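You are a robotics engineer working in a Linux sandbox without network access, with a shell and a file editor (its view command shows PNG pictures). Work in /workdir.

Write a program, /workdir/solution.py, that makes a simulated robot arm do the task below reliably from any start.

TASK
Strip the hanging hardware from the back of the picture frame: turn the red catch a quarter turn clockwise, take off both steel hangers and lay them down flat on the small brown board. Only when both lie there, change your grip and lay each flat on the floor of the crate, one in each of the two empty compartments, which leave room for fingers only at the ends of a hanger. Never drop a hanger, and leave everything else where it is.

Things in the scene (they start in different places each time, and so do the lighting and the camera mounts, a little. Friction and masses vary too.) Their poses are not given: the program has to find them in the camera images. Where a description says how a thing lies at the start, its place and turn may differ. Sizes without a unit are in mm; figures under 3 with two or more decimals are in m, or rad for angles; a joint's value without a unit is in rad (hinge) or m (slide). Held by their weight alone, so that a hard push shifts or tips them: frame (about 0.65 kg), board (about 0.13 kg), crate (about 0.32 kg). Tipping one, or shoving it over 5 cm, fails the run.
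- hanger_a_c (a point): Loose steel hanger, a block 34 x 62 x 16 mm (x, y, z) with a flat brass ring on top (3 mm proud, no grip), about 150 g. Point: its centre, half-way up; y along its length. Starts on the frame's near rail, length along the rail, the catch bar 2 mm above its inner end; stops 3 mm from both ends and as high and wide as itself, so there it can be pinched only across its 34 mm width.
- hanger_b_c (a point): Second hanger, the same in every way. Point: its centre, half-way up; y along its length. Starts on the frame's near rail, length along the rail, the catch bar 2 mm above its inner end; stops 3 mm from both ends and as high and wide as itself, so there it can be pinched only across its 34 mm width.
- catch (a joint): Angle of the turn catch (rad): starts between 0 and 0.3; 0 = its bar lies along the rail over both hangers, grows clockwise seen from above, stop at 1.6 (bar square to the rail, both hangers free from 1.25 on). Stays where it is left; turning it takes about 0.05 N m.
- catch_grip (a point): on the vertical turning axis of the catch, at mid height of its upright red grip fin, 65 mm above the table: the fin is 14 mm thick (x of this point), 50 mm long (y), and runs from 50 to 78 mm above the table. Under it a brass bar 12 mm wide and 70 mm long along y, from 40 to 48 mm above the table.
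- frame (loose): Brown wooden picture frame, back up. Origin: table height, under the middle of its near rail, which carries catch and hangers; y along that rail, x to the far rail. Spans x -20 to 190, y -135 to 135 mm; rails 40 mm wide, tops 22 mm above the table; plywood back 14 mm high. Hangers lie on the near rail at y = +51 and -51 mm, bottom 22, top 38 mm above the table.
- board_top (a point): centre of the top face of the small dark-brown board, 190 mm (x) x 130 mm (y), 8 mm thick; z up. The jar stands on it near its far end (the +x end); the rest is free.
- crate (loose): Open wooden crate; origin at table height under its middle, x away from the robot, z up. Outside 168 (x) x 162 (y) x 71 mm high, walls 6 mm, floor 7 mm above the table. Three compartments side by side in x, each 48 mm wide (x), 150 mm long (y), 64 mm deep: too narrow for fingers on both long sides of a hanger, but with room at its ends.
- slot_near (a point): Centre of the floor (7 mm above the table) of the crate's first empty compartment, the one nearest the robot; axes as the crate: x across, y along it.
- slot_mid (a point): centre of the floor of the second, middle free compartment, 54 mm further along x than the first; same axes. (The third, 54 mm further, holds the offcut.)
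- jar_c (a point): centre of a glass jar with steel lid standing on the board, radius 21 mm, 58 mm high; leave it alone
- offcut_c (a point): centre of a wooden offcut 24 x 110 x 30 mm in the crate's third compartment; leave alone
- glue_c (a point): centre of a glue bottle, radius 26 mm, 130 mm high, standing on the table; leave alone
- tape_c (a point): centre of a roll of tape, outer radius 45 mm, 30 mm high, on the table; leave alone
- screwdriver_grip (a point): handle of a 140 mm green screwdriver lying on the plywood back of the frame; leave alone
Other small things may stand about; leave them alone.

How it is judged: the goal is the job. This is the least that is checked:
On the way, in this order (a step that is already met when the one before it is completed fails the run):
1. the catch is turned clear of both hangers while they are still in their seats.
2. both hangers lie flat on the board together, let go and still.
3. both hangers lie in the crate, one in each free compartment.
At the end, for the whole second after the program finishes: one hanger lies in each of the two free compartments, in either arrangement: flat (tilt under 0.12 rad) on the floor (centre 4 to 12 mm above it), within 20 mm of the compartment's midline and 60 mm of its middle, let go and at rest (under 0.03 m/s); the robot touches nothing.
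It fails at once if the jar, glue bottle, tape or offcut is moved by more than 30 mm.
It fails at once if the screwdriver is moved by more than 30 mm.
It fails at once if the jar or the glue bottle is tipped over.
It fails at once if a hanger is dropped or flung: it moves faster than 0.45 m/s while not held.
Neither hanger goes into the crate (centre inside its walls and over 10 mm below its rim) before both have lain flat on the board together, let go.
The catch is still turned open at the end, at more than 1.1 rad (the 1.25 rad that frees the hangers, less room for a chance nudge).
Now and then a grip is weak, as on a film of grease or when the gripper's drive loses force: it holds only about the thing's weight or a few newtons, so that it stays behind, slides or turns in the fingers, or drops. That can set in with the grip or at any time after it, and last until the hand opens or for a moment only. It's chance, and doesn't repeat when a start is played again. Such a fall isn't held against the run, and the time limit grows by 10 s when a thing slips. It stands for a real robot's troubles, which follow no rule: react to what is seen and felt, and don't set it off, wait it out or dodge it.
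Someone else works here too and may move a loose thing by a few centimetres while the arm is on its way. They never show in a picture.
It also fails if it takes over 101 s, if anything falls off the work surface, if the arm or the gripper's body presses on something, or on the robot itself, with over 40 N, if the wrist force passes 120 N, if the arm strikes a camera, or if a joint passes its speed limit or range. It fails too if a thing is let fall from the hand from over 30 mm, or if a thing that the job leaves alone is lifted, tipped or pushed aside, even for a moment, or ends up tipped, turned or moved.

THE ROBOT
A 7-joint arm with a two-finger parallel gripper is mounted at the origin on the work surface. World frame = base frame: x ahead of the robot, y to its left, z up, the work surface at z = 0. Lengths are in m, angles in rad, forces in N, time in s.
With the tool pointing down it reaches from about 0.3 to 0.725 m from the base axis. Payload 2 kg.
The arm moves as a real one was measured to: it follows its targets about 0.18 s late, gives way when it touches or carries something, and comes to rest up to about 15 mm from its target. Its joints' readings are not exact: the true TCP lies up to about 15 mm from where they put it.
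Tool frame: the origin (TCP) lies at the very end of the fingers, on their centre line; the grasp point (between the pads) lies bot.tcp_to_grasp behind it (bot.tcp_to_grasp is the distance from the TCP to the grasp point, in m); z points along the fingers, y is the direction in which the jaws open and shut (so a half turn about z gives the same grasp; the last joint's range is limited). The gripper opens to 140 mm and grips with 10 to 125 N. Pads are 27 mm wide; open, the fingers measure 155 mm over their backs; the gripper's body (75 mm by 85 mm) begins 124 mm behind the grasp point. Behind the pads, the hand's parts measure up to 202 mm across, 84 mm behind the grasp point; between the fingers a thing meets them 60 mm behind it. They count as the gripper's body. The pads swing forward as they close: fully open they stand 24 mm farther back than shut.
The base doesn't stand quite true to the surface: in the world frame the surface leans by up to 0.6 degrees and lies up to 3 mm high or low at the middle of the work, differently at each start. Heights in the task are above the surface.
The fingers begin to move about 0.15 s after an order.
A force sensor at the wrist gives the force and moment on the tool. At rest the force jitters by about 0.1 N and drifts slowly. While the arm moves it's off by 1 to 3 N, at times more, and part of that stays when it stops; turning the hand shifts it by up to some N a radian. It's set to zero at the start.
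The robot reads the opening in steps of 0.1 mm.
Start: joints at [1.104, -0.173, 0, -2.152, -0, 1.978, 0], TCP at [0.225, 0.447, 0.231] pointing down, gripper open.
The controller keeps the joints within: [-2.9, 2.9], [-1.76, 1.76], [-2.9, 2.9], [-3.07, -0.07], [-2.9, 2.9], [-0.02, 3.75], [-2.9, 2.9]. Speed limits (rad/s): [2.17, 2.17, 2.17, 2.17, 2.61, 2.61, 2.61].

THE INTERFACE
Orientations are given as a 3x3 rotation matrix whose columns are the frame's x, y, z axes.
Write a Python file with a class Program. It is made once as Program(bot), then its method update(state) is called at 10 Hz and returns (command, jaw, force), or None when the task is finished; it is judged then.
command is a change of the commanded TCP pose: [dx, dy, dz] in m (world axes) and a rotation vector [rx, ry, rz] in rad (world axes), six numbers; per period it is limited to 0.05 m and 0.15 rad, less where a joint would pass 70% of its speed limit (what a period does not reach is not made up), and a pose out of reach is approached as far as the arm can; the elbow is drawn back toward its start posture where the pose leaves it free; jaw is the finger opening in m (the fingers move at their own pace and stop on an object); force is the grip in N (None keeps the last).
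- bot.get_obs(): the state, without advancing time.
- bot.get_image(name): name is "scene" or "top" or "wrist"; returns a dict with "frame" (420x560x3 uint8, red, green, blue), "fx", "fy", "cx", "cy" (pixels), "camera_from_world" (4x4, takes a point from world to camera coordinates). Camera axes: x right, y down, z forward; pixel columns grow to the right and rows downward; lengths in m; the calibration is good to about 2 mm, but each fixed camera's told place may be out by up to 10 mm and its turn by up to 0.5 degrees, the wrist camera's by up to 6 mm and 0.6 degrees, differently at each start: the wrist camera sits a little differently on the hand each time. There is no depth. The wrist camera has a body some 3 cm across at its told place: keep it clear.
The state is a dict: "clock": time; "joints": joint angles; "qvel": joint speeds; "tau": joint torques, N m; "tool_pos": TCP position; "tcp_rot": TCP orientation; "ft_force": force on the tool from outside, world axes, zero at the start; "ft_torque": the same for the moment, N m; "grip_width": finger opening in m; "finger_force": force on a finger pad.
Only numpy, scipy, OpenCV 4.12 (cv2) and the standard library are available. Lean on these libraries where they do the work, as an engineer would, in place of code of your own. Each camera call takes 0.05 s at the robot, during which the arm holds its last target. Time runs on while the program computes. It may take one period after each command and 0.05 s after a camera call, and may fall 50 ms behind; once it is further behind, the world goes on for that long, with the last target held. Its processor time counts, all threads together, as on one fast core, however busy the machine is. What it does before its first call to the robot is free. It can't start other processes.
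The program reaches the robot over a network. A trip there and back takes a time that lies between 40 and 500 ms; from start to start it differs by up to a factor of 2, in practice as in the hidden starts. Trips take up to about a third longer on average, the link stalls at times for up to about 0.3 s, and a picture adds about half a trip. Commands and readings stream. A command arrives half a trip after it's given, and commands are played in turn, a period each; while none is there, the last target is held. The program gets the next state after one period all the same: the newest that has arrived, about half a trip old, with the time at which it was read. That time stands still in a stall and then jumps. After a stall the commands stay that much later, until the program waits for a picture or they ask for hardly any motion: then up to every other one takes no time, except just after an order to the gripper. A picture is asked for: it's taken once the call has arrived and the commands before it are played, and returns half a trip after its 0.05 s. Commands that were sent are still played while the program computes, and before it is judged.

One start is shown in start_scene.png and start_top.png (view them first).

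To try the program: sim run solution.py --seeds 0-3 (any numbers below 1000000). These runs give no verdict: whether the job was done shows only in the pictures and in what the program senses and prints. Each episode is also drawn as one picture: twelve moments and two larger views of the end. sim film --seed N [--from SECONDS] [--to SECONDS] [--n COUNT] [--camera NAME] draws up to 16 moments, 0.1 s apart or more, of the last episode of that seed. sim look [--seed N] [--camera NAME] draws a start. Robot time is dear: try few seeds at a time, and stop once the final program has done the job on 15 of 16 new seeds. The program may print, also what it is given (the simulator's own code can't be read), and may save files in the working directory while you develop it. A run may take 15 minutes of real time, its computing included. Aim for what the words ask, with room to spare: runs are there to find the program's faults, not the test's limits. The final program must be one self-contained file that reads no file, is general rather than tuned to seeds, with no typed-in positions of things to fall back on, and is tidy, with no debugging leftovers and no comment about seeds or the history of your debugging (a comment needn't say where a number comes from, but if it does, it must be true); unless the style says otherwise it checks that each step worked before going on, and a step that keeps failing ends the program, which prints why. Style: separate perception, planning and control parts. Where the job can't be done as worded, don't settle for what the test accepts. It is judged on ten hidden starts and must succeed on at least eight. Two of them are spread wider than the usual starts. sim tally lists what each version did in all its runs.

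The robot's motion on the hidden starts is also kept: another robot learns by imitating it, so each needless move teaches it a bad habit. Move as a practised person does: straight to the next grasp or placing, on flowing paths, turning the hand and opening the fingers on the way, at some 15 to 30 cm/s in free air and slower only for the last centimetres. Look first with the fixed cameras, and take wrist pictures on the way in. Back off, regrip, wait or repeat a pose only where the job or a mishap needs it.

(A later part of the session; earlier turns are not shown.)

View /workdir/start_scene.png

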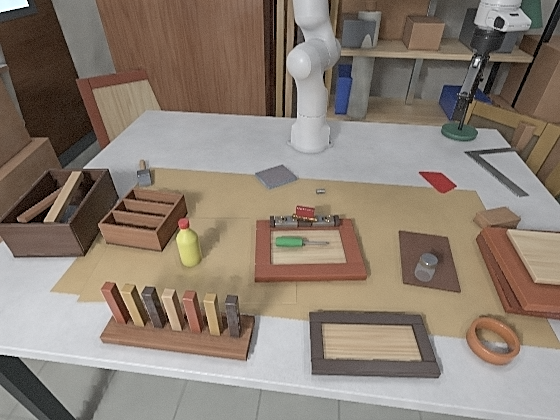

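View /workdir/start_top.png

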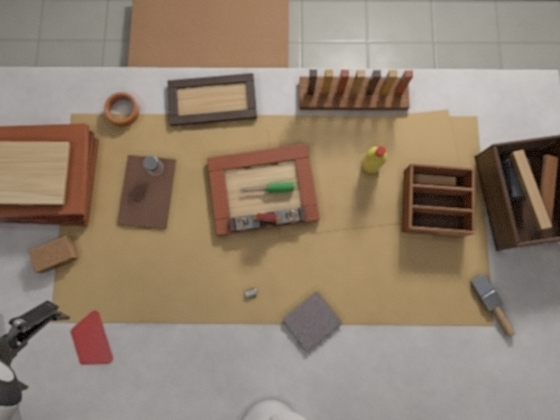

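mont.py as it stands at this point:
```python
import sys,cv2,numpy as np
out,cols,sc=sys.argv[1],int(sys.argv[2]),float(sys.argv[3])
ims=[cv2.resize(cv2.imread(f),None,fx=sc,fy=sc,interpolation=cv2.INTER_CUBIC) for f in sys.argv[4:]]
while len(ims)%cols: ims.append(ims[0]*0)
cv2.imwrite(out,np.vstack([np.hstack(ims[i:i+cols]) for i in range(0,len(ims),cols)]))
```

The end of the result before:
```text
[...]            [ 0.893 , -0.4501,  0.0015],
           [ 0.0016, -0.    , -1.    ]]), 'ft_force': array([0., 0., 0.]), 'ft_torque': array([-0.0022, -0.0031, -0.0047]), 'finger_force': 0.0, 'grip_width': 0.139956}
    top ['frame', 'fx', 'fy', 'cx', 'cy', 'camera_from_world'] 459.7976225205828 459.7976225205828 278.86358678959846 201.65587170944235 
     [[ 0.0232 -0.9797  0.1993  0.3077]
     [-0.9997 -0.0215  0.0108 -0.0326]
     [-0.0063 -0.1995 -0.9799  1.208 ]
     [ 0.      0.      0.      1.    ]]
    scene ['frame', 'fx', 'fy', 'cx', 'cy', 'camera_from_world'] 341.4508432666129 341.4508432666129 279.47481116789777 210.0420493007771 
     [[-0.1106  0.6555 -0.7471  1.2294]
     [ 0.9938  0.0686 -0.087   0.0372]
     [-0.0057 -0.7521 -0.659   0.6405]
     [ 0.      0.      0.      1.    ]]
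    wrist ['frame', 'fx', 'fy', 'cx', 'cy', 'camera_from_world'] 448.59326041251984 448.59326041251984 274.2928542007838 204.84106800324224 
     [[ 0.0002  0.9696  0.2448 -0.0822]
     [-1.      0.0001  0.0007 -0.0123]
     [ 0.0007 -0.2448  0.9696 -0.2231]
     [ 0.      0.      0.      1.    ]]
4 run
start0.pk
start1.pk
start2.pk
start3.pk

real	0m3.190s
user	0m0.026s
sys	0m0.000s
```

```bash
cd /workdir; cat > v.py <<'E'
import pickle,cv2,numpy as np
def rect(im,z=0.02,res=0.001):
    xs=np.arange(0.85,0.25,-res);ys=np.arange(0.6,-0.6,-res)
    Y,X=np.meshgrid(ys,xs);P=np.stack([X,Y,X*0+z,X*0+1],-1)@im['camera_from_world'].T
    return cv2.remap(im['frame'][...,::-1],(P[...,0]/P[...,2]*im['fx']+im['cx']).astype('f'),(P[...,1]/P[...,2]*im['fy']+im['cy']).astype('f'),cv2.INTER_CUBIC)
d=pickle.load(open('d/start1.pk','rb'))
cv2.imwrite('m.png',np.vstack([rect(d['top'],res=.0008),rect(d['scene'],res=.0008)]))
cv2.imwrite('m2.png',cv2.resize(d['wrist']['frame'][...,::-1],None,fx=2.5,fy=2.5,interpolation=cv2.INTER_CUBIC))
E
python3 v.py
```

View /workdir/m.png

View /workdir/m2.png

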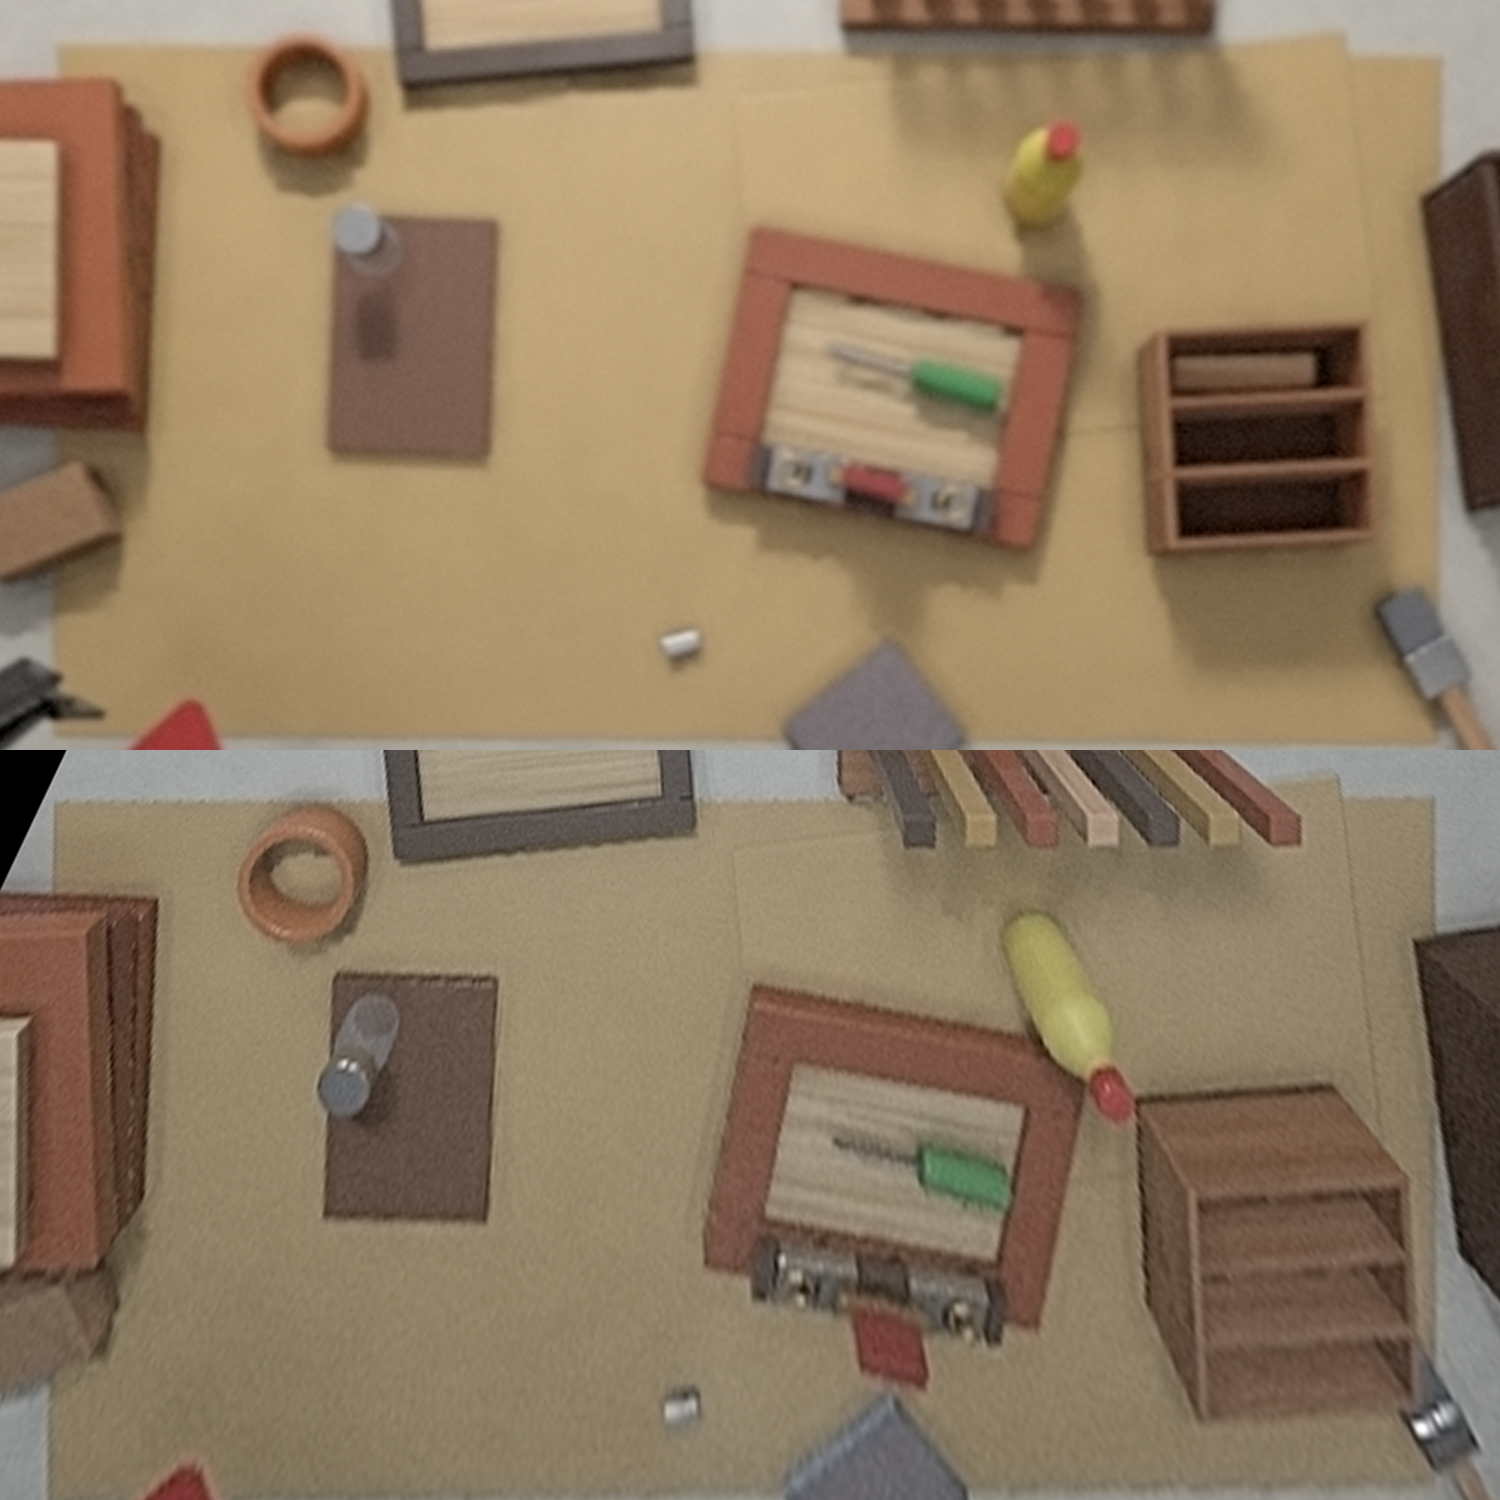

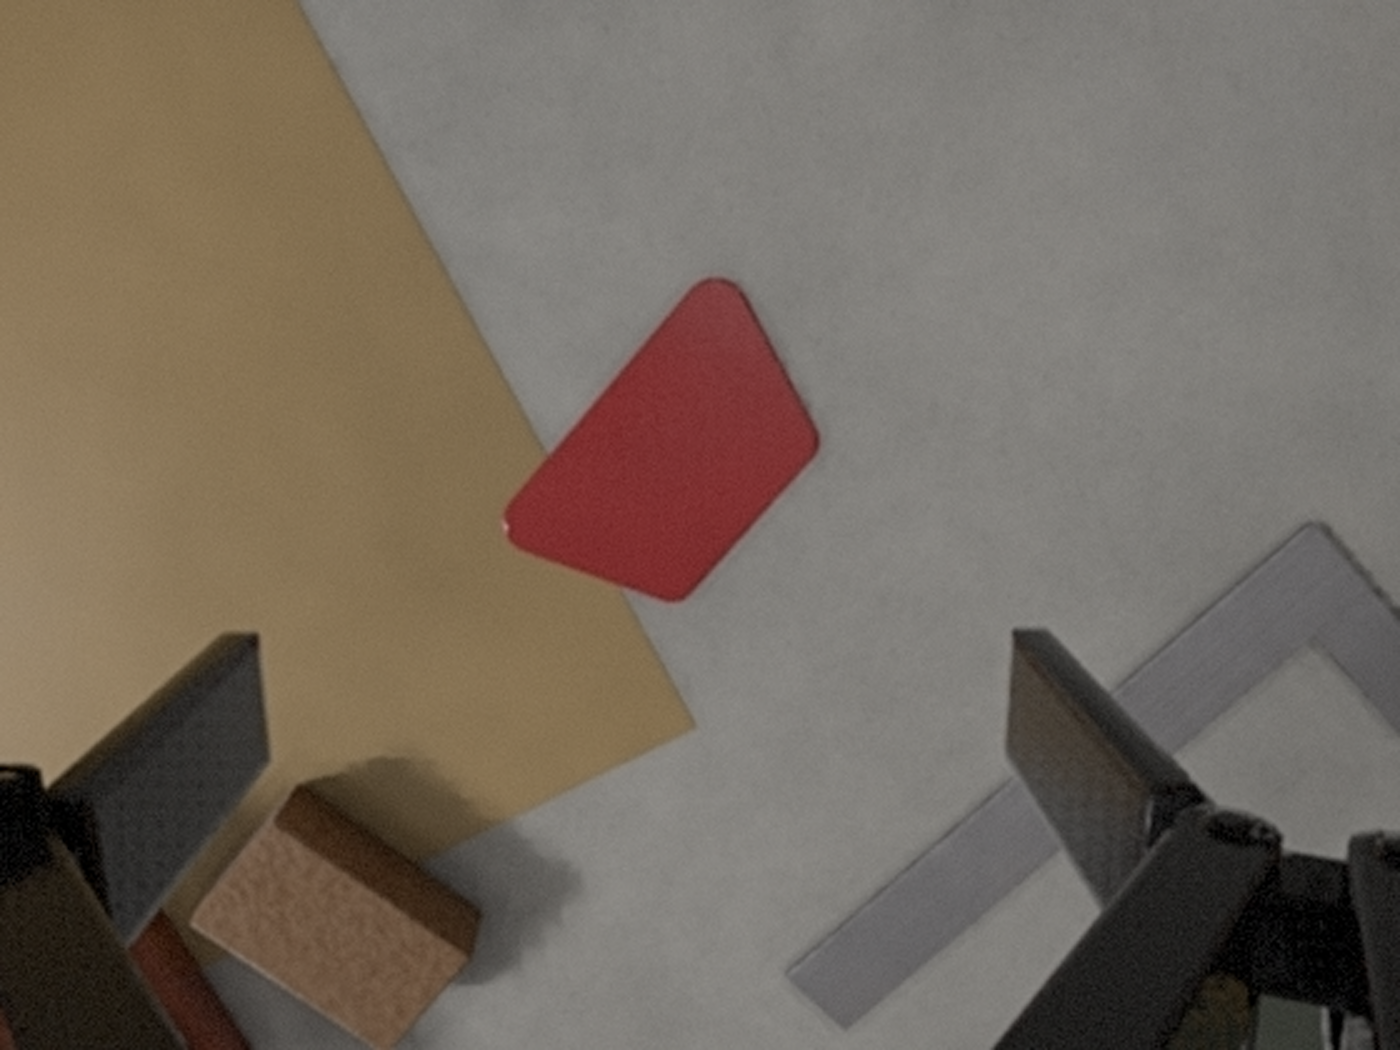

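```bash
cd /workdir; cat > ex.py <<'E'
import numpy as np,pickle
from scipy.spatial.transform import Rotation as Ro
def down(a): return np.array([[np.cos(a),np.sin(a),0],[np.sin(a),-np.cos(a),0],[0,0,-1]])
class Program:
    def __init__(s,bot): s.b=bot; s.g=None; s.log=[]; s.pics=[]; s.jaw=.14
    def update(s,st):
        s.st=st
        if s.g is None:
            s.p=st['tool_pos'].copy(); s.a=np.arctan2(st['tcp_rot'][1,0],st['tcp_rot'][0,0]); s.g=s.run()
        c=next(s.g,None)
        if c is None:
            pickle.dump((s.log,s.pics),open('/workdir/d/ex.pk','wb')); return None
        s.log.append((st,s.p.copy(),s.a,s.jaw))
        return c,s.jaw,40
    def pic(s,n='wrist'):
        i=s.b.get_image(n); i['before']=s.st; i['after']=s.b.get_obs(); i['k']=len(s.log); s.pics.append(i)
    def go(s,p,a,v=.25,mid=False,w=10):
        p=np.array(p);p0=s.p.copy();a0=s.a
        n=int(max(np.linalg.norm(p-p0)/v*1.3,abs(a-a0)/.9,.6)*10)
        for i in range(1,n+1):
            u=i/n;u=u*u*(3-2*u);q=p0+(p-p0)*u;b=a0+(a-a0)*u
            c=np.r_[q-s.p,0,0,b-s.a];s.p=q;s.a=b
            yield c
            if mid and i==int(n*.75): s.pic()
        for i in range(w): yield np.zeros(6)
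        s.pic()
    def run(s):
        r=np.radians
        s.jaw=.07
        yield from s.go([.46,-.1,.17],r(78),mid=True)
        yield from s.go([.46,-.1,.10],r(78))
        for j in (.05,.034,.014,0.0,.09):
            s.jaw=j
            for i in range(9): yield np.zeros(6)
            s.pic()
        s.pic('scene')
        yield from s.go([.46,-.1,.10],r(-12))
        yield from s.go([.493,-.397,.17],r(2),mid=True)
        yield from s.go([.44,-.397,.10],r(2))
        yield from s.go([.46,-.1,.17],r(40),w=0)
        yield from s.go([.54,.272,.15],r(88),mid=True)
        yield from s.go([.53,.272,.06],r(88))
        s.pic('scene')
        yield from s.go([.53,.272,.08],r(0))
        for d in (.002,.004,.006,.004,.002,0): yield from s.go([.53+d,.272+d,.08-d],r(0),w=3)
E
sim run ex.py --seeds 0; cat > v.py <<'E'
import pickle,cv2,numpy as np
np.set_printoptions(precision=1,suppress=True,linewidth=200)
log,pics=pickle.load(open('d/ex.pk','rb'))
from ex import *
ks=[p['k'] for p in pics]
for k,(st,p,a,j) in enumerate(log):
    if k<70 or k%3==0 or k in ks:print(k,'*' if k in ks else ' ','%.2f'%st['clock'],p*1e3,(st['tool_pos']-p)*1e3,np.degrees(Ro.from_matrix(st['tcp_rot']@down(a).T).as_rotvec()),st['ft_force'],j,'%.1f'%(st['grip_width']*1e3),'%.1f'%st['finger_force'])
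for i,p in enumerate(pics): cv2.imwrite('d/e%02d.png'%i,p['frame'][...,::-1])
E
python3 v.py; python3 mont.py m.png 4 0.9 d/e0*.png d/e1[0-9].png
```

View /workdir/m.png

```text
seed 0: ran (38.67 s)
  peaks (forces smoothed over 0.04 s; joint_speed as a share of its limit): {'wrist_N': 2.25, 'joint_speed': 0.52}
seed 0 drawn, picture: /workdir/pics/film_5_0.png
1 run
0   0.00 [225.9 445.2 231.8] [-0.7  1.7  0.2] [ 0.1 -0.  -0. ] [0. 0. 0.] 0.07 140.0 0.0
1   0.05 [228.  440.3 231.3] [-2.8  6.5  0.7] [ 0.1 -0.  -0.2] [-0.   0.  -0.1] 0.07 140.0 0.0
2   0.14 [231.4 432.5 230.4] [-6.2 14.4  1.6] [ 0.1 -0.  -0.4] [0.2 0.1 0. ] 0.07 140.0 0.0
3   0.25 [235.9 421.9 229.2] [-10.6  24.9   2.8] [ 0.1 -0.  -0.7] [-0.2  0.  -0.3] 0.07 132.1 0.0
4   0.35 [241.6 408.8 227.7] [-15.2  37.5   4.3] [ 0.1 -0.  -1.2] [-0.3  1.   0. ] 0.07 107.3 0.0
5   0.45 [248.2 393.4 225.9] [-19.2  50.9   5.4] [ 0.   0.1 -2. ] [0.  0.3 0.3] 0.07 82.3 0.0
6   0.54 [255.7 375.8 223.9] [-23.5  64.4   5.9] [-0.1  0.2 -2.7] [-0.6  0.8 -0.8] 0.07 70.1 0.0
7   0.64 [264.1 356.4 221.7] [-27.5  75.9   6.2] [-0.3  0.4 -3.2] [-0.5  1.6  0.1] 0.07 70.0 0.0
8   0.72 [273.1 335.4 219.4] [-32.4  88.5   7.3] [-0.4  0.6 -3.7] [-1.   0.4 -0.2] 0.07 70.0 0.0
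9   0.85 [282.8 312.9 216.8] [-32.5  91.2   8.3] [-0.5  0.8 -4. ] [-0.1 -0.3  0.1] 0.07 70.0 0.0
10   0.95 [292.9 289.2 214.1] [-34.3  96.8   9.8] [-0.7  0.8 -4.3] [-0.7 -0.3 -0.6] 0.07 70.0 0.0
11   1.05 [303.5 264.5 211.3] [-35.9 101.2  11.2] [-0.8  0.9 -4.5] [-0.3  0.6  0.3] 0.07 70.0 0.0
12   1.15 [314.5 239.  208.4] [-37.3 104.6  12.2] [-0.9  1.  -4.7] [ 0.3  0.5 -0.1] 0.07 70.0 0.0
13   1.25 [325.6 213.  205.5] [-38.3 107.3  13. ] [-1.   1.  -4.9] [-0.6  0.5  0. ] 0.07 70.0 0.0
14   1.35 [336.9 186.7 202.5] [-39.  109.2  13.4] [-1.  1. -5.] [-0.7  1.2 -1.3] 0.07 70.0 0.0
15   1.45 [348.3 160.2 199.5] [-39.5 110.1  13.6] [-1.   1.  -5.1] [-0.3 -0.7 -0. ] 0.07 70.0 0.0
16   1.55 [359.6 133.9 196.5] [-39.7 110.2  13.7] [-1.   1.  -5.2] [-0.3  1.   0.2] 0.07 70.0 0.0
17   1.65 [370.8 107.9 193.6] [-39.8 109.5  13.7] [-0.9  1.  -5.2] [0.1 1.  1. ] 0.07 70.0 0.0
18   1.75 [381.7  82.4 190.7] [-39.8 108.   13.5] [-0.8  1.  -5.2] [-0.1  1.  -0.4] 0.07 70.0 0.0
19   1.85 [392.3  57.7 187.9] [-39.5 105.8  13.2] [-0.7  1.  -5.2] [ 0.5  0.1 -0.5] 0.07 70.0 0.0
20   1.94 [402.5  34.  185.2] [-39.8 105.2  13.1] [-0.6  1.  -5.2] [ 1.1  0.1 -0.4] 0.07 70.0 0.0
21   2.05 [412.1  11.5 182.6] [-38.2  99.5  12.5] [-0.4  0.9 -5. ] [ 1.4  0.4 -0.1] 0.07 70.0 0.0
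22   2.15 [421.2  -9.5 180.3] [-37.9  95.5  12.9] [-0.1  0.8 -4.9] [-0.5  0.8 -0.6] 0.07 70.0 0.0
23 * 2.25 [429.5 -28.9 178.1] [-38.1  91.2  13.1] [ 0.3  0.5 -4.6] [ 0.4 -0.   0.9] 0.07 70.0 0.0
24   2.58 [437.  -46.5 176.1] [-25.6  45.5   4.1] [ 1.2  0.  -3.2] [ 0.2 -1.8 -0.2] 0.07 70.0 0.0
25   2.68 [443.6 -61.9 174.3] [-30.2  56.4   4.6] [ 1.   0.1 -3.3] [-0.6  0.5 -0.5] 0.07 70.0 0.0
26   2.77 [449.3 -75.  172.8] [-32.8  65.6   5.7] [ 0.8  0.  -3.1] [ 0.   2.5 -0.6] 0.07 70.0 0.0
27   2.88 [453.8 -85.6 171.6] [-30.4  61.9   5.8] [ 0.6 -0.2 -2.7] [-0.2  0.3  0.2] 0.07 70.0 0.0
28   2.98 [457.2 -93.5 170.7] [-26.9  51.2   5.2] [ 0.2 -0.3 -2.5] [-0.1 -0.6  0.4] 0.07 70.0 0.0
29   3.08 [459.3 -98.3 170.2] [-22.9  37.7   4.1] [-0.2 -0.4 -2.3] [0.5 0.6 0.4] 0.07 70.0 0.0
30   3.17 [ 460. -100.  170.] [-18.9  26.2   3. ] [-0.3 -0.4 -2. ] [-0.3 -0.6 -0.7] 0.07 70.0 0.0
31   3.28 [ 460. -100.  170.] [-14.1  14.7   1.6] [-0.3 -0.3 -1.7] [ 0.1 -0.5 -0.1] 0.07 70.0 0.0
32   3.38 [ 460. -100.  170.] [-10.9   7.6   0.4] [-0.3 -0.2 -1.5] [-0.4 -0.8 -0.4] 0.07 70.0 0.0
33   3.48 [ 460. -100.  170.] [-8.6  2.3 -0.7] [-0.4 -0.1 -1.4] [-0.1 -0.2 -0.3] 0.07 70.0 0.0
34   3.58 [ 460. -100.  170.] [-7.4  0.  -1.2] [-0.4  0.  -1.2] [-0.2 -0.2 -0.2] 0.07 70.0 0.0
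35   3.68 [ 460. -100.  170.] [-6.8  0.  -1.2] [-0.5  0.1 -1.1] [-0.2  0.2 -0.2] 0.07 70.0 0.0
36   3.78 [ 460. -100.  170.] [-6.6  0.5 -1. ] [-0.5  0.1 -1.1] [-0.2 -0.  -0.2] 0.07 70.0 0.0
37   3.87 [ 460. -100.  170.] [-6.7  0.7 -0.8] [-0.5  0.1 -1. ] [-0.2  0.1 -0.2] 0.07 70.0 0.0
38   3.98 [ 460. -100.  170.] [-6.7  0.7 -0.5] [-0.5  0.1 -1. ] [-0.3  0.1 -0.1] 0.07 70.0 0.0
39   4.07 [ 460. -100.  170.] [-6.8  0.5 -0.4] [-0.5  0.1 -1. ] [-0.3  0.2  0.2] 0.07 70.0 0.0
40   4.18 [ 460. -100.  170.] [-6.9  0.3 -0.3] [-0.6  0.1 -1. ] [-0.3  0.  -0.2] 0.07 70.0 0.0
41 * 4.28 [ 460.  -100.   164.8] [-6.9  0.2  4.9] [-0.6  0.1 -1. ] [-0.1  0.2  0. ] 0.07 70.0 0.0
42   4.60 [ 460.  -100.   151.9] [-7.  -0.1 17.8] [-0.7  0.2 -1. ] [-0.1  0.3 -0.2] 0.07 70.0 0.0
43   4.71 [ 460. -100.  135.] [-7.  -0.3 34.6] [-0.7  0.2 -1. ] [-0.4  0.1 -0.1] 0.07 70.0 0.0
44   4.81 [ 460.  -100.   118.1] [-6.4 -0.5 50.8] [-0.7  0.1 -1. ] [-0.7 -0.1  0.2] 0.07 70.0 0.0
45   4.91 [ 460.  -100.   105.2] [-4.3 -1.  60.6] [-0.7  0.  -1.1] [ 0.2 -0.1  1.1] 0.07 70.0 0.0
46   5.01 [ 460. -100.  100.] [-1.6 -1.4 56.9] [-0.7 -0.1 -1.1] [ 0.5 -0.4  1.2] 0.07 70.0 0.0
47   5.11 [ 460. -100.  100.] [-0.3 -1.6 41.7] [-0.7  0.  -1.1] [-1.  -0.1 -0.2] 0.07 70.0 0.0
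48   5.21 [ 460. -100.  100.] [-0.4 -1.8 24.3] [-0.8  0.2 -1. ] [ 0.1 -0.8 -1. ] 0.07 70.0 0.0
49   5.31 [ 460. -100.  100.] [-1.1 -2.1  9.7] [-0.9  0.5 -1. ] [ 0.2 -0.5 -2. ] 0.07 70.0 0.0
50   5.41 [ 460. -100.  100.] [-1.5 -2.6  1.7] [-1.   0.8 -1. ] [-0.5  0.6 -1.6] 0.07 70.0 0.0
51   5.51 [ 460. -100.  100.] [-1.3 -2.9 -0.3] [-1.   0.8 -1. ] [-0.1 -0.1 -0.4] 0.07 70.0 0.0
52   5.60 [ 460. -100.  100.] [-1.  -3.1 -0. ] [-1.   0.7 -1. ] [-0.4 -0.1  0.1] 0.07 70.0 0.0
53   5.71 [ 460. -100.  100.] [-0.8 -3.3  0.2] [-1.   0.7 -1. ] [-0.1 -0.1 -0. ] 0.07 70.0 0.0
54   5.81 [ 460. -100.  100.] [-0.8 -3.3  0.3] [-1.   0.7 -1. ] [-0.   0.3 -0. ] 0.07 70.0 0.0
55   5.91 [ 460. -100.  100.] [-0.7 -3.3  0.5] [-1.   0.7 -1. ] [-0.2  0.2 -0.2] 0.07 70.0 0.0
56   6.01 [ 460. -100.  100.] [-0.6 -3.3  0.6] [-1.   0.7 -1. ] [-0.2  0.2  0. ] 0.07 70.0 0.0
57 * 6.11 [ 460. -100.  100.] [-0.6 -3.3  0.7] [-1.   0.6 -1. ] [-0.2  0.   0. ] 0.05 70.0 0.0
58   6.42 [ 460. -100.  100.] [-0.5 -3.3  1. ] [-1.   0.6 -1. ] [-0.2  0.1 -0.4] 0.05 70.0 0.0
59   6.51 [ 460. -100.  100.] [-0.5 -3.4  1. ] [-1.   0.6 -1. ] [-0.4  0.  -0.1] 0.05 70.0 0.0
60   6.62 [ 460. -100.  100.] [-0.5 -3.4  1.1] [-1.   0.6 -1. ] [-0.3  0.1 -0.2] 0.05 62.1 0.0
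61   6.72 [ 460. -100.  100.] [-0.4 -3.3  1.1] [-1.   0.6 -1. ] [0.1 0.1 0.1] 0.05 50.0 0.0
62   6.83 [ 460. -100.  100.] [-0.4 -3.3  1.2] [-1.   0.6 -1. ] [-0.   0.2 -0. ] 0.05 50.0 0.0
63   6.92 [ 460. -100.  100.] [-0.4 -3.2  1.3] [-1.   0.6 -1. ] [-0.3  0.4 -0.1] 0.05 50.0 0.0
64   7.03 [ 460. -100.  100.] [-0.3 -3.2  1.4] [-1.   0.6 -1. ] [-0.1  0.2 -0.2] 0.05 50.0 0.0
65   7.12 [ 460. -100.  100.] [-0.3 -3.2  1.4] [-1.   0.6 -1. ] [-0.3  0.  -0.1] 0.05 50.0 0.0
66 * 7.22 [ 460. -100.  100.] [-0.3 -3.3  1.5] [-1.   0.6 -1. ] [-0.2  0.2 -0.1] 0.034 50.0 0.0
67   7.53 [ 460. -100.  100.] [-0.2 -3.3  1.6] [-1.   0.6 -1. ] [-0.2  0.2 -0.2] 0.034 50.0 0.0
68   7.63 [ 460. -100.  100.] [-0.2 -3.4  1.6] [-1.   0.5 -1. ] [-0.1  0.1 -0. ] 0.034 50.0 0.0
69   7.72 [ 460. -100.  100.] [-0.2 -3.3  1.7] [-1.   0.5 -1. ] [-0.3  0.1 -0.1] 0.034 42.1 0.0
72   8.03 [ 460. -100.  100.] [-0.2 -3.3  1.8] [-1.   0.5 -1. ] [-0.   0.1 -0.1] 0.034 34.0 0.0
75 * 8.32 [ 460. -100.  100.] [-0.1 -3.3  1.9] [-1.   0.5 -1. ] [-0.1 -0.1 -0.2] 0.014 34.0 0.0
78   8.85 [ 460. -100.  100.] [-0.1 -3.3  2. ] [-1.   0.5 -1. ] [-0.1  0.2 -0.2] 0.014 26.1 0.0
81   9.14 [ 460. -100.  100.] [-0.1 -3.3  2.1] [-1.   0.5 -1. ] [-0.1  0.3  0. ] 0.014 14.0 0.0
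84 * 9.45 [ 460. -100.  100.] [-0.1 -3.3  2.1] [-1.   0.5 -1. ] [-0.1  0.2 -0.1] 0.0 14.0 0.0
87   9.98 [ 460. -100.  100.] [-0.1 -3.3  2.2] [-1.   0.5 -1. ] [-0.2  0.2 -0.2] 0.0 6.1 0.0
90   10.28 [ 460. -100.  100.] [-0.  -3.3  2.2] [-1.   0.5 -1. ] [ 0.   0.3 -0.1] 0.0 0.0 0.0
93 * 10.57 [ 460. -100.  100.] [-0.  -3.3  2.3] [-1.   0.5 -1. ] [-0.3  0.1 -0. ] 0.09 0.0 0.0
96   11.08 [ 460. -100.  100.] [-0.  -3.3  2.3] [-1.   0.5 -1. ] [-0.1 -0.  -0.2] 0.09 5.9 0.0
99   11.39 [ 460. -100.  100.] [-0.  -3.3  2.3] [-1.   0.5 -1. ] [-0.2  0.1  0.3] 0.09 82.7 0.0
102 * 11.68 [ 460. -100.  100.] [ 0.  -3.3  2.3] [-1.   0.5 -0.1] [-0.3 -0.2 -0.1] 0.09 90.0 0.0
105   12.41 [ 460. -100.  100.] [-0.  -3.3  2.3] [-0.9  0.6 11.5] [-0.4  0.4 -0.2] 0.09 90.0 0.0
108   12.70 [ 460. -100.  100.] [-0.3 -4.3  2.3] [-0.4  0.5 26.4] [-0.3 -0.5 -0.1] 0.09 90.0 0.0
111   13.00 [ 460. -100.  100.] [-0.2 -4.1  2.3] [-0.4  0.5 32.8] [ 0.2 -0.5  0. ] 0.09 90.0 0.0
114   13.30 [ 460. -100.  100.] [-0.2 -4.1  2.4] [-0.4  0.5 30.9] [ 1.  -0.2 -0.7] 0.09 90.0 0.0
117   13.60 [ 460. -100.  100.] [-0.3 -4.2  2.4] [-0.5  0.5 20.7] [ 0.3 -0.1 -0.7] 0.09 90.0 0.0
120   13.91 [ 460. -100.  100.] [-0.3 -4.3  2.4] [-0.6  0.5  6. ] [ 0.2 -0.6  0.2] 0.09 90.0 0.0
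123   14.21 [ 460. -100.  100.] [-0.2 -4.1  2.4] [-0.6  0.4  1.6] [ 0.5 -0.4  0.2] 0.09 90.0 0.0
126   14.51 [ 460. -100.  100.] [-0.2 -4.1  2.4] [-0.6  0.4  1.2] [ 0.5 -0.3  0.1] 0.09 90.0 0.0
129 * 14.81 [ 460.4 -103.8  100.9] [-0.7 -0.4  1.5] [-0.6  0.4  1. ] [ 0.6 -0.4 -0. ] 0.09 90.0 0.0
132   15.32 [ 465.8 -152.1  112.3] [-6.1 47.8 -9.9] [-0.6  0.4 -1.3] [ 0.4  0.1 -0.2] 0.09 90.0 0.0
135   15.62 [ 474.9 -233.7  131.5] [-14.3 103.  -23.9] [-0.6 -0.3 -5.6] [ 1.7  1.  -0.2] 0.09 90.0 0.0
138   15.91 [ 484.4 -320.   151.9] [-17.4 120.5 -25.2] [-0.7 -1.2 -7.2] [ 1.4  0.9 -1. ] 0.09 90.0 0.0
140 * 16.12 [ 489.6 -366.1  162.7] [-18.1 102.5 -20.3] [-1.2 -1.1 -6.5] [ 1.2 -0.4 -0.5] 0.09 90.0 0.0
141   16.40 [ 491.4 -382.6  166.6] [-14.6  46.3  -8.3] [-1.6 -0.6 -4.1] [-0.6 -3.3  1.2] 0.09 90.0 0.0
144   16.75 [ 493. -397.  170.] [-8.6 32.5 -6.6] [-1.5 -0.1 -2.5] [0.5 0.4 0.1] 0.09 90.0 0.0
147   17.05 [ 493. -397.  170.] [-7.7  0.5  0.5] [-1.5  0.  -1.5] [ 0.6 -1.4  0.4] 0.09 90.0 0.0
150   17.35 [ 493. -397.  170.] [-4.6  0.2 -0.6] [-1.4  0.1 -1.1] [ 0.5 -0.4 -0.3] 0.09 90.0 0.0
153   17.63 [ 493. -397.  170.] [-3.6  0.9 -0.3] [-1.2  0.  -1.1] [ 0.4 -0.4 -0.3] 0.09 90.0 0.0
154 * 17.74 [ 489.1 -397.   164.8] [0.4 1.  4.9] [-1.2 -0.  -1.1] [ 0.1 -0.6 -0.1] 0.09 90.0 0.0
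156   18.16 [ 466.5 -397.   135. ] [23.4  1.5 34.6] [-1.  -0.1 -1.1] [ 0.4 -0.4  0. ] 0.09 90.0 0.0
159   18.47 [ 440. -397.  100.] [38.3 -1.2 54.2] [-0.5  0.5 -1.3] [ 1.2 -0.2  0.4] 0.09 90.0 0.0
162   18.77 [ 440. -397.  100.] [ 5.8 -5.   5.3] [-0.1  1.  -1.5] [-0.5 -0.9 -0.9] 0.09 90.0 0.0
165   19.05 [ 440. -397.  100.] [ 1.7 -3.5 -3.3] [-0.1  0.9 -1.3] [ 0.7 -0.6 -0.1] 0.09 90.0 0.0
168   19.36 [ 440. -397.  100.] [ 3.6 -2.5 -1.4] [-0.1  0.7 -1.2] [ 0.2 -0.3 -0.4] 0.09 90.0 0.0
170 * 19.57 [ 440.3 -393.2  100.9] [ 3.4 -6.3 -2.3] [-0.   0.6 -1.7] [ 0.5 -0.5  0.1] 0.09 90.0 0.0
171   19.88 [ 441.  -382.6  103.4] [  2.9 -16.6  -4.9] [ 0.1  0.6 -3.1] [ 0.3 -0.4  0. ] 0.09 90.0 0.0
174   20.18 [ 445.2 -320.   118.1] [  0.5 -73.2 -19. ] [  0.2   0.5 -10.3] [ 0.2 -1.5 -0. ] 0.09 90.0 0.0
177   20.48 [ 451.  -233.7  138.5] [   3.9 -113.   -29.2] [  0.9   0.2 -15.7] [-0.8 -1.6  0.1] 0.09 90.0 0.0
180   20.78 [ 456.5 -152.1  157.7] [  11.5 -109.6  -27.2] [  0.8  -0.3 -15.7] [-1.1 -1.6  0.4] 0.09 90.0 0.0
183   21.07 [ 459.7 -103.8  169.1] [ 10.7 -73.3 -17.8] [  0.1  -0.1 -11.1] [ 1.5 -0.3 -0.1] 0.09 90.0 0.0
185 * 21.28 [460.6 -97.  169.8] [  9.4 -34.8  -7.1] [-0.6 -0.  -5.8] [0.3 2.  0.4] 0.09 90.0 0.0
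186   21.61 [462.5 -88.5 169.4] [  6.3 -16.4   0.2] [-1.  -0.1 -2.9] [ 0.2  0.6 -0.1] 0.09 90.0 0.0
189   21.91 [473.7 -36.3 166.6] [ -5.4 -65.2   2.1] [-1.  -0.  -8.7] [ 0.2 -1.1  0.8] 0.09 90.0 0.0
192   22.15 [490.6  42.3 162.3] [ -17.1 -114.4    5.9] [ -1.   -0.1 -15. ] [ 0.2 -0.8 -0.7] 0.09 90.0 0.0
195   22.50 [509.4 129.7 157.7] [ -30.9 -143.3    9.8] [ -1.2  -0.2 -19.3] [-0.1 -0.   0.2] 0.09 90.0 0.0
198   22.80 [526.3 208.3 153.4] [ -41.6 -170.3    9.9] [ -1.2  -0.4 -22.2] [-0.5 -0.7 -0.8] 0.09 90.0 0.0
199 * 22.91 [530.9 229.5 152.3] [ -40.8 -156.3    9.5] [ -0.9  -0.5 -21. ] [-0.6  0.6  1.5] 0.09 90.0 0.0
201   23.51 [537.5 260.5 150.6] [-18.5 -48.4   1.4] [ 0.7 -0.5 -8.7] [-0.5  0.6 -0.5] 0.09 90.0 0.0
204   23.81 [540. 272. 150.] [-10.9 -26.1   2.2] [ 0.8 -0.8 -5. ] [ 0.9  0.6 -0.1] 0.09 90.0 0.0
207   24.06 [540. 272. 150.] [-7.9  1.9 -0.4] [ 1.  -0.5 -2.1] [-0.5  1.3 -0.6] 0.09 90.0 0.0
210   24.41 [540. 272. 150.] [-3.4 -0.1 -0.9] [ 0.7 -0.5 -1.7] [-0.3  0.1  0.2] 0.09 90.0 0.0
213   24.71 [540. 272. 150.] [-2.8 -0.6 -1. ] [ 0.5 -0.6 -1.6] [-0.5  0.1  0.1] 0.09 90.0 0.0
214 * 24.81 [539.3 272.  143.3] [-1.8 -0.9  5.5] [ 0.4 -0.6 -1.6] [-0.8  0.3  0.1] 0.09 90.0 0.0
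216   25.36 [535. 272. 105.] [ 3.6 -2.4 43.4] [ 0.  -0.8 -1.4] [-0.4  0.3 -0.1] 0.09 90.0 0.0
219   25.66 [530. 272.  60.] [ 6.9 -1.6 70.6] [-0.1 -0.2 -1.4] [-0.7  0.8  1.3] 0.09 90.0 0.0
222   25.96 [530. 272.  60.] [0.1 1.1 9.1] [ 0.2  0.7 -1.1] [-0.5 -0.2 -0.9] 0.09 90.0 0.0
225   26.26 [530. 272.  60.] [-0.2  1.1 -2.9] [ 0.1  0.7 -1.1] [-0.3  0.1  0.1] 0.09 90.0 0.0
228   26.56 [530. 272.  60.] [ 0.6  0.3 -3.2] [-0.1  0.5 -1.1] [-0.4  0.4 -0.1] 0.09 90.0 0.0
230 * 26.75 [530.  272.   60.2] [ 1.  -0.3 -3.6] [-0.3  0.4 -0.2] [-0.4 -0.1 -0.2] 0.09 90.0 0.0
231   27.48 [530.  272.   60.8] [ 1.6 -1.2 -4.3] [-0.5  0.3  2.3] [-0.5  0.1  0. ] 0.09 90.0 0.0
234   27.77 [530.  272.   64.2] [ 2.5 -2.8 -7.5] [-0.5  0.3 16.8] [-0.5  0.3 -0. ] 0.09 90.0 0.0
237   28.08 [530.  272.   69.1] [  4.1  -3.8 -10.1] [-0.4  0.2 27.4] [0.5 0.1 0.2] 0.09 90.0 0.0
240   28.38 [530.  272.   74.3] [  5.6  -2.8 -10.9] [-0.4 -0.2 31.5] [0.5 0.4 0.3] 0.09 90.0 0.0
243   28.68 [530.  272.   78.4] [  7.4  -2.3 -10.4] [-0.5 -0.6 29.9] [0.5 0.1 0.2] 0.09 90.0 0.0
246   28.98 [530. 272.  80.] [  7.3  -2.5 -10.9] [-0.4 -0.6 27.7] [ 0.9  0.2 -0.3] 0.09 90.0 0.0
249   29.28 [530. 272.  80.] [ 6.8 -3.3 -6.9] [-0.4 -0.7 11. ] [-0.4 -0.6 -0.3] 0.09 90.0 0.0
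252   29.58 [530. 272.  80.] [ 6.3 -3.2 -4.7] [-0.4 -0.8  2.5] [ 0.   0.1 -0. ] 0.09 90.0 0.0
255   29.88 [530. 272.  80.] [ 6.2 -3.2 -4.7] [-0.4 -0.8  1.2] [ 0.5 -0.3 -0.2] 0.09 90.0 0.0
257 * 30.07 [530.1 272.1  79.9] [ 6.1 -3.3 -4.5] [-0.4 -0.8  1.1] [ 0.6 -0.2 -0.1] 0.09 90.0 0.0
258   30.63 [530.5 272.5  79.5] [ 5.7 -3.7 -4.2] [-0.4 -0.8  1. ] [ 0.4 -0.4 -0.1] 0.09 90.0 0.0
261   30.93 [531.9 273.9  78.1] [ 4.4 -5.  -2.8] [-0.4 -0.8  1. ] [ 0.6 -0.3 -0. ] 0.09 90.0 0.0
264   31.23 [532. 274.  78.] [ 3.6 -3.9 -2.7] [-0.4 -0.7  1. ] [ 0.9  0.1 -0. ] 0.09 90.0 0.0
266 * 31.43 [532.1 274.1  77.9] [ 3.1 -3.3 -2.6] [-0.4 -0.7  1. ] [ 0.6 -0.5 -0. ] 0.09 90.0 0.0
267   31.75 [532.5 274.5  77.5] [ 2.6 -3.5 -2.2] [-0.3 -0.7  0.9] [ 0.5 -0.1 -0.1] 0.09 90.0 0.0
270   32.05 [533.9 275.9  76.1] [ 1.1 -4.6 -0.9] [-0.3 -0.7  0.9] [ 0.5 -0.3  0. ] 0.09 90.0 0.0
273   32.35 [534. 276.  76.] [ 0.7 -4.3 -0.8] [-0.3 -0.7  0.9] [ 0.3 -0.2 -0.2] 0.09 90.0 0.0
275 * 32.55 [534.1 276.1  75.9] [ 0.3 -3.9 -0.7] [-0.2 -0.7  0.9] [ 0.5 -0.4  0. ] 0.09 90.0 0.0
276   32.96 [534.5 276.5  75.5] [-0.2 -4.1 -0.3] [-0.2 -0.6  0.9] [ 0.6 -0.4 -0.2] 0.09 90.0 0.0
279   33.26 [535.9 277.9  74.1] [-1.6 -5.2  1. ] [-0.1 -0.6  0.9] [ 0.7 -0.4  0.1] 0.09 90.0 0.0
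282   33.54 [536. 278.  74.] [-2.1 -4.7  1.1] [-0.1 -0.6  0.9] [ 0.4 -0.3  0.1] 0.09 90.0 0.0
284 * 33.76 [535.9 277.9  74.1] [-2.2 -4.2  1. ] [-0.1 -0.6  0.9] [ 0.5 -0.2  0. ] 0.09 90.0 0.0
285   34.08 [535.5 277.5  74.5] [-1.8 -3.8  0.6] [-0.1 -0.6  0.8] [ 0.5 -0.3  0. ] 0.09 90.0 0.0
288   34.38 [534.1 276.1  75.9] [-0.5 -2.5 -0.8] [-0.  -0.6  0.8] [ 0.5 -0.4  0.3] 0.09 90.0 0.0
291   34.68 [534. 276.  76.] [-0.1 -2.7 -0.9] [-0.  -0.5  0.8] [ 0.6 -0.5  0.2] 0.09 90.0 0.0
293 * 34.88 [533.9 275.9  76.1] [ 0.1 -2.7 -1.1] [-0.  -0.5  0.8] [ 0.5 -0.2  0.1] 0.09 90.0 0.0
294   35.19 [533.5 275.5  76.5] [ 0.4 -2.2 -1.4] [ 0.  -0.5  0.8] [ 0.6 -0.3  0. ] 0.09 90.0 0.0
297   35.49 [532.1 274.1  77.9] [ 1.7 -0.9 -2.8] [ 0.  -0.5  0.8] [ 0.7 -0.4 -0. ] 0.09 90.0 0.0
300   35.79 [532. 274.  78.] [ 2.1 -1.2 -2.9] [ 0.  -0.5  0.7] [ 0.5 -0.1  0.2] 0.09 90.0 0.0
302 * 35.99 [531.9 273.9  78.1] [ 2.3 -1.2 -3.1] [ 0.  -0.5  0.7] [ 0.3 -0.3  0.2] 0.09 90.0 0.0
303   36.30 [531.5 273.5  78.5] [ 2.6 -0.7 -3.5] [ 0.  -0.5  0.7] [ 0.4 -0.3  0.2] 0.09 90.0 0.0
306   36.60 [530.1 272.1  79.9] [ 4.   0.6 -4.8] [ 0.1 -0.5  0.7] [ 0.6 -0.2  0.2] 0.09 90.0 0.0
309   36.90 [530. 272.  80.] [ 4.4  0.3 -4.9] [ 0.1 -0.5  0.6] [ 0.5 -0.4  0.2] 0.09 90.0 0.0
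```

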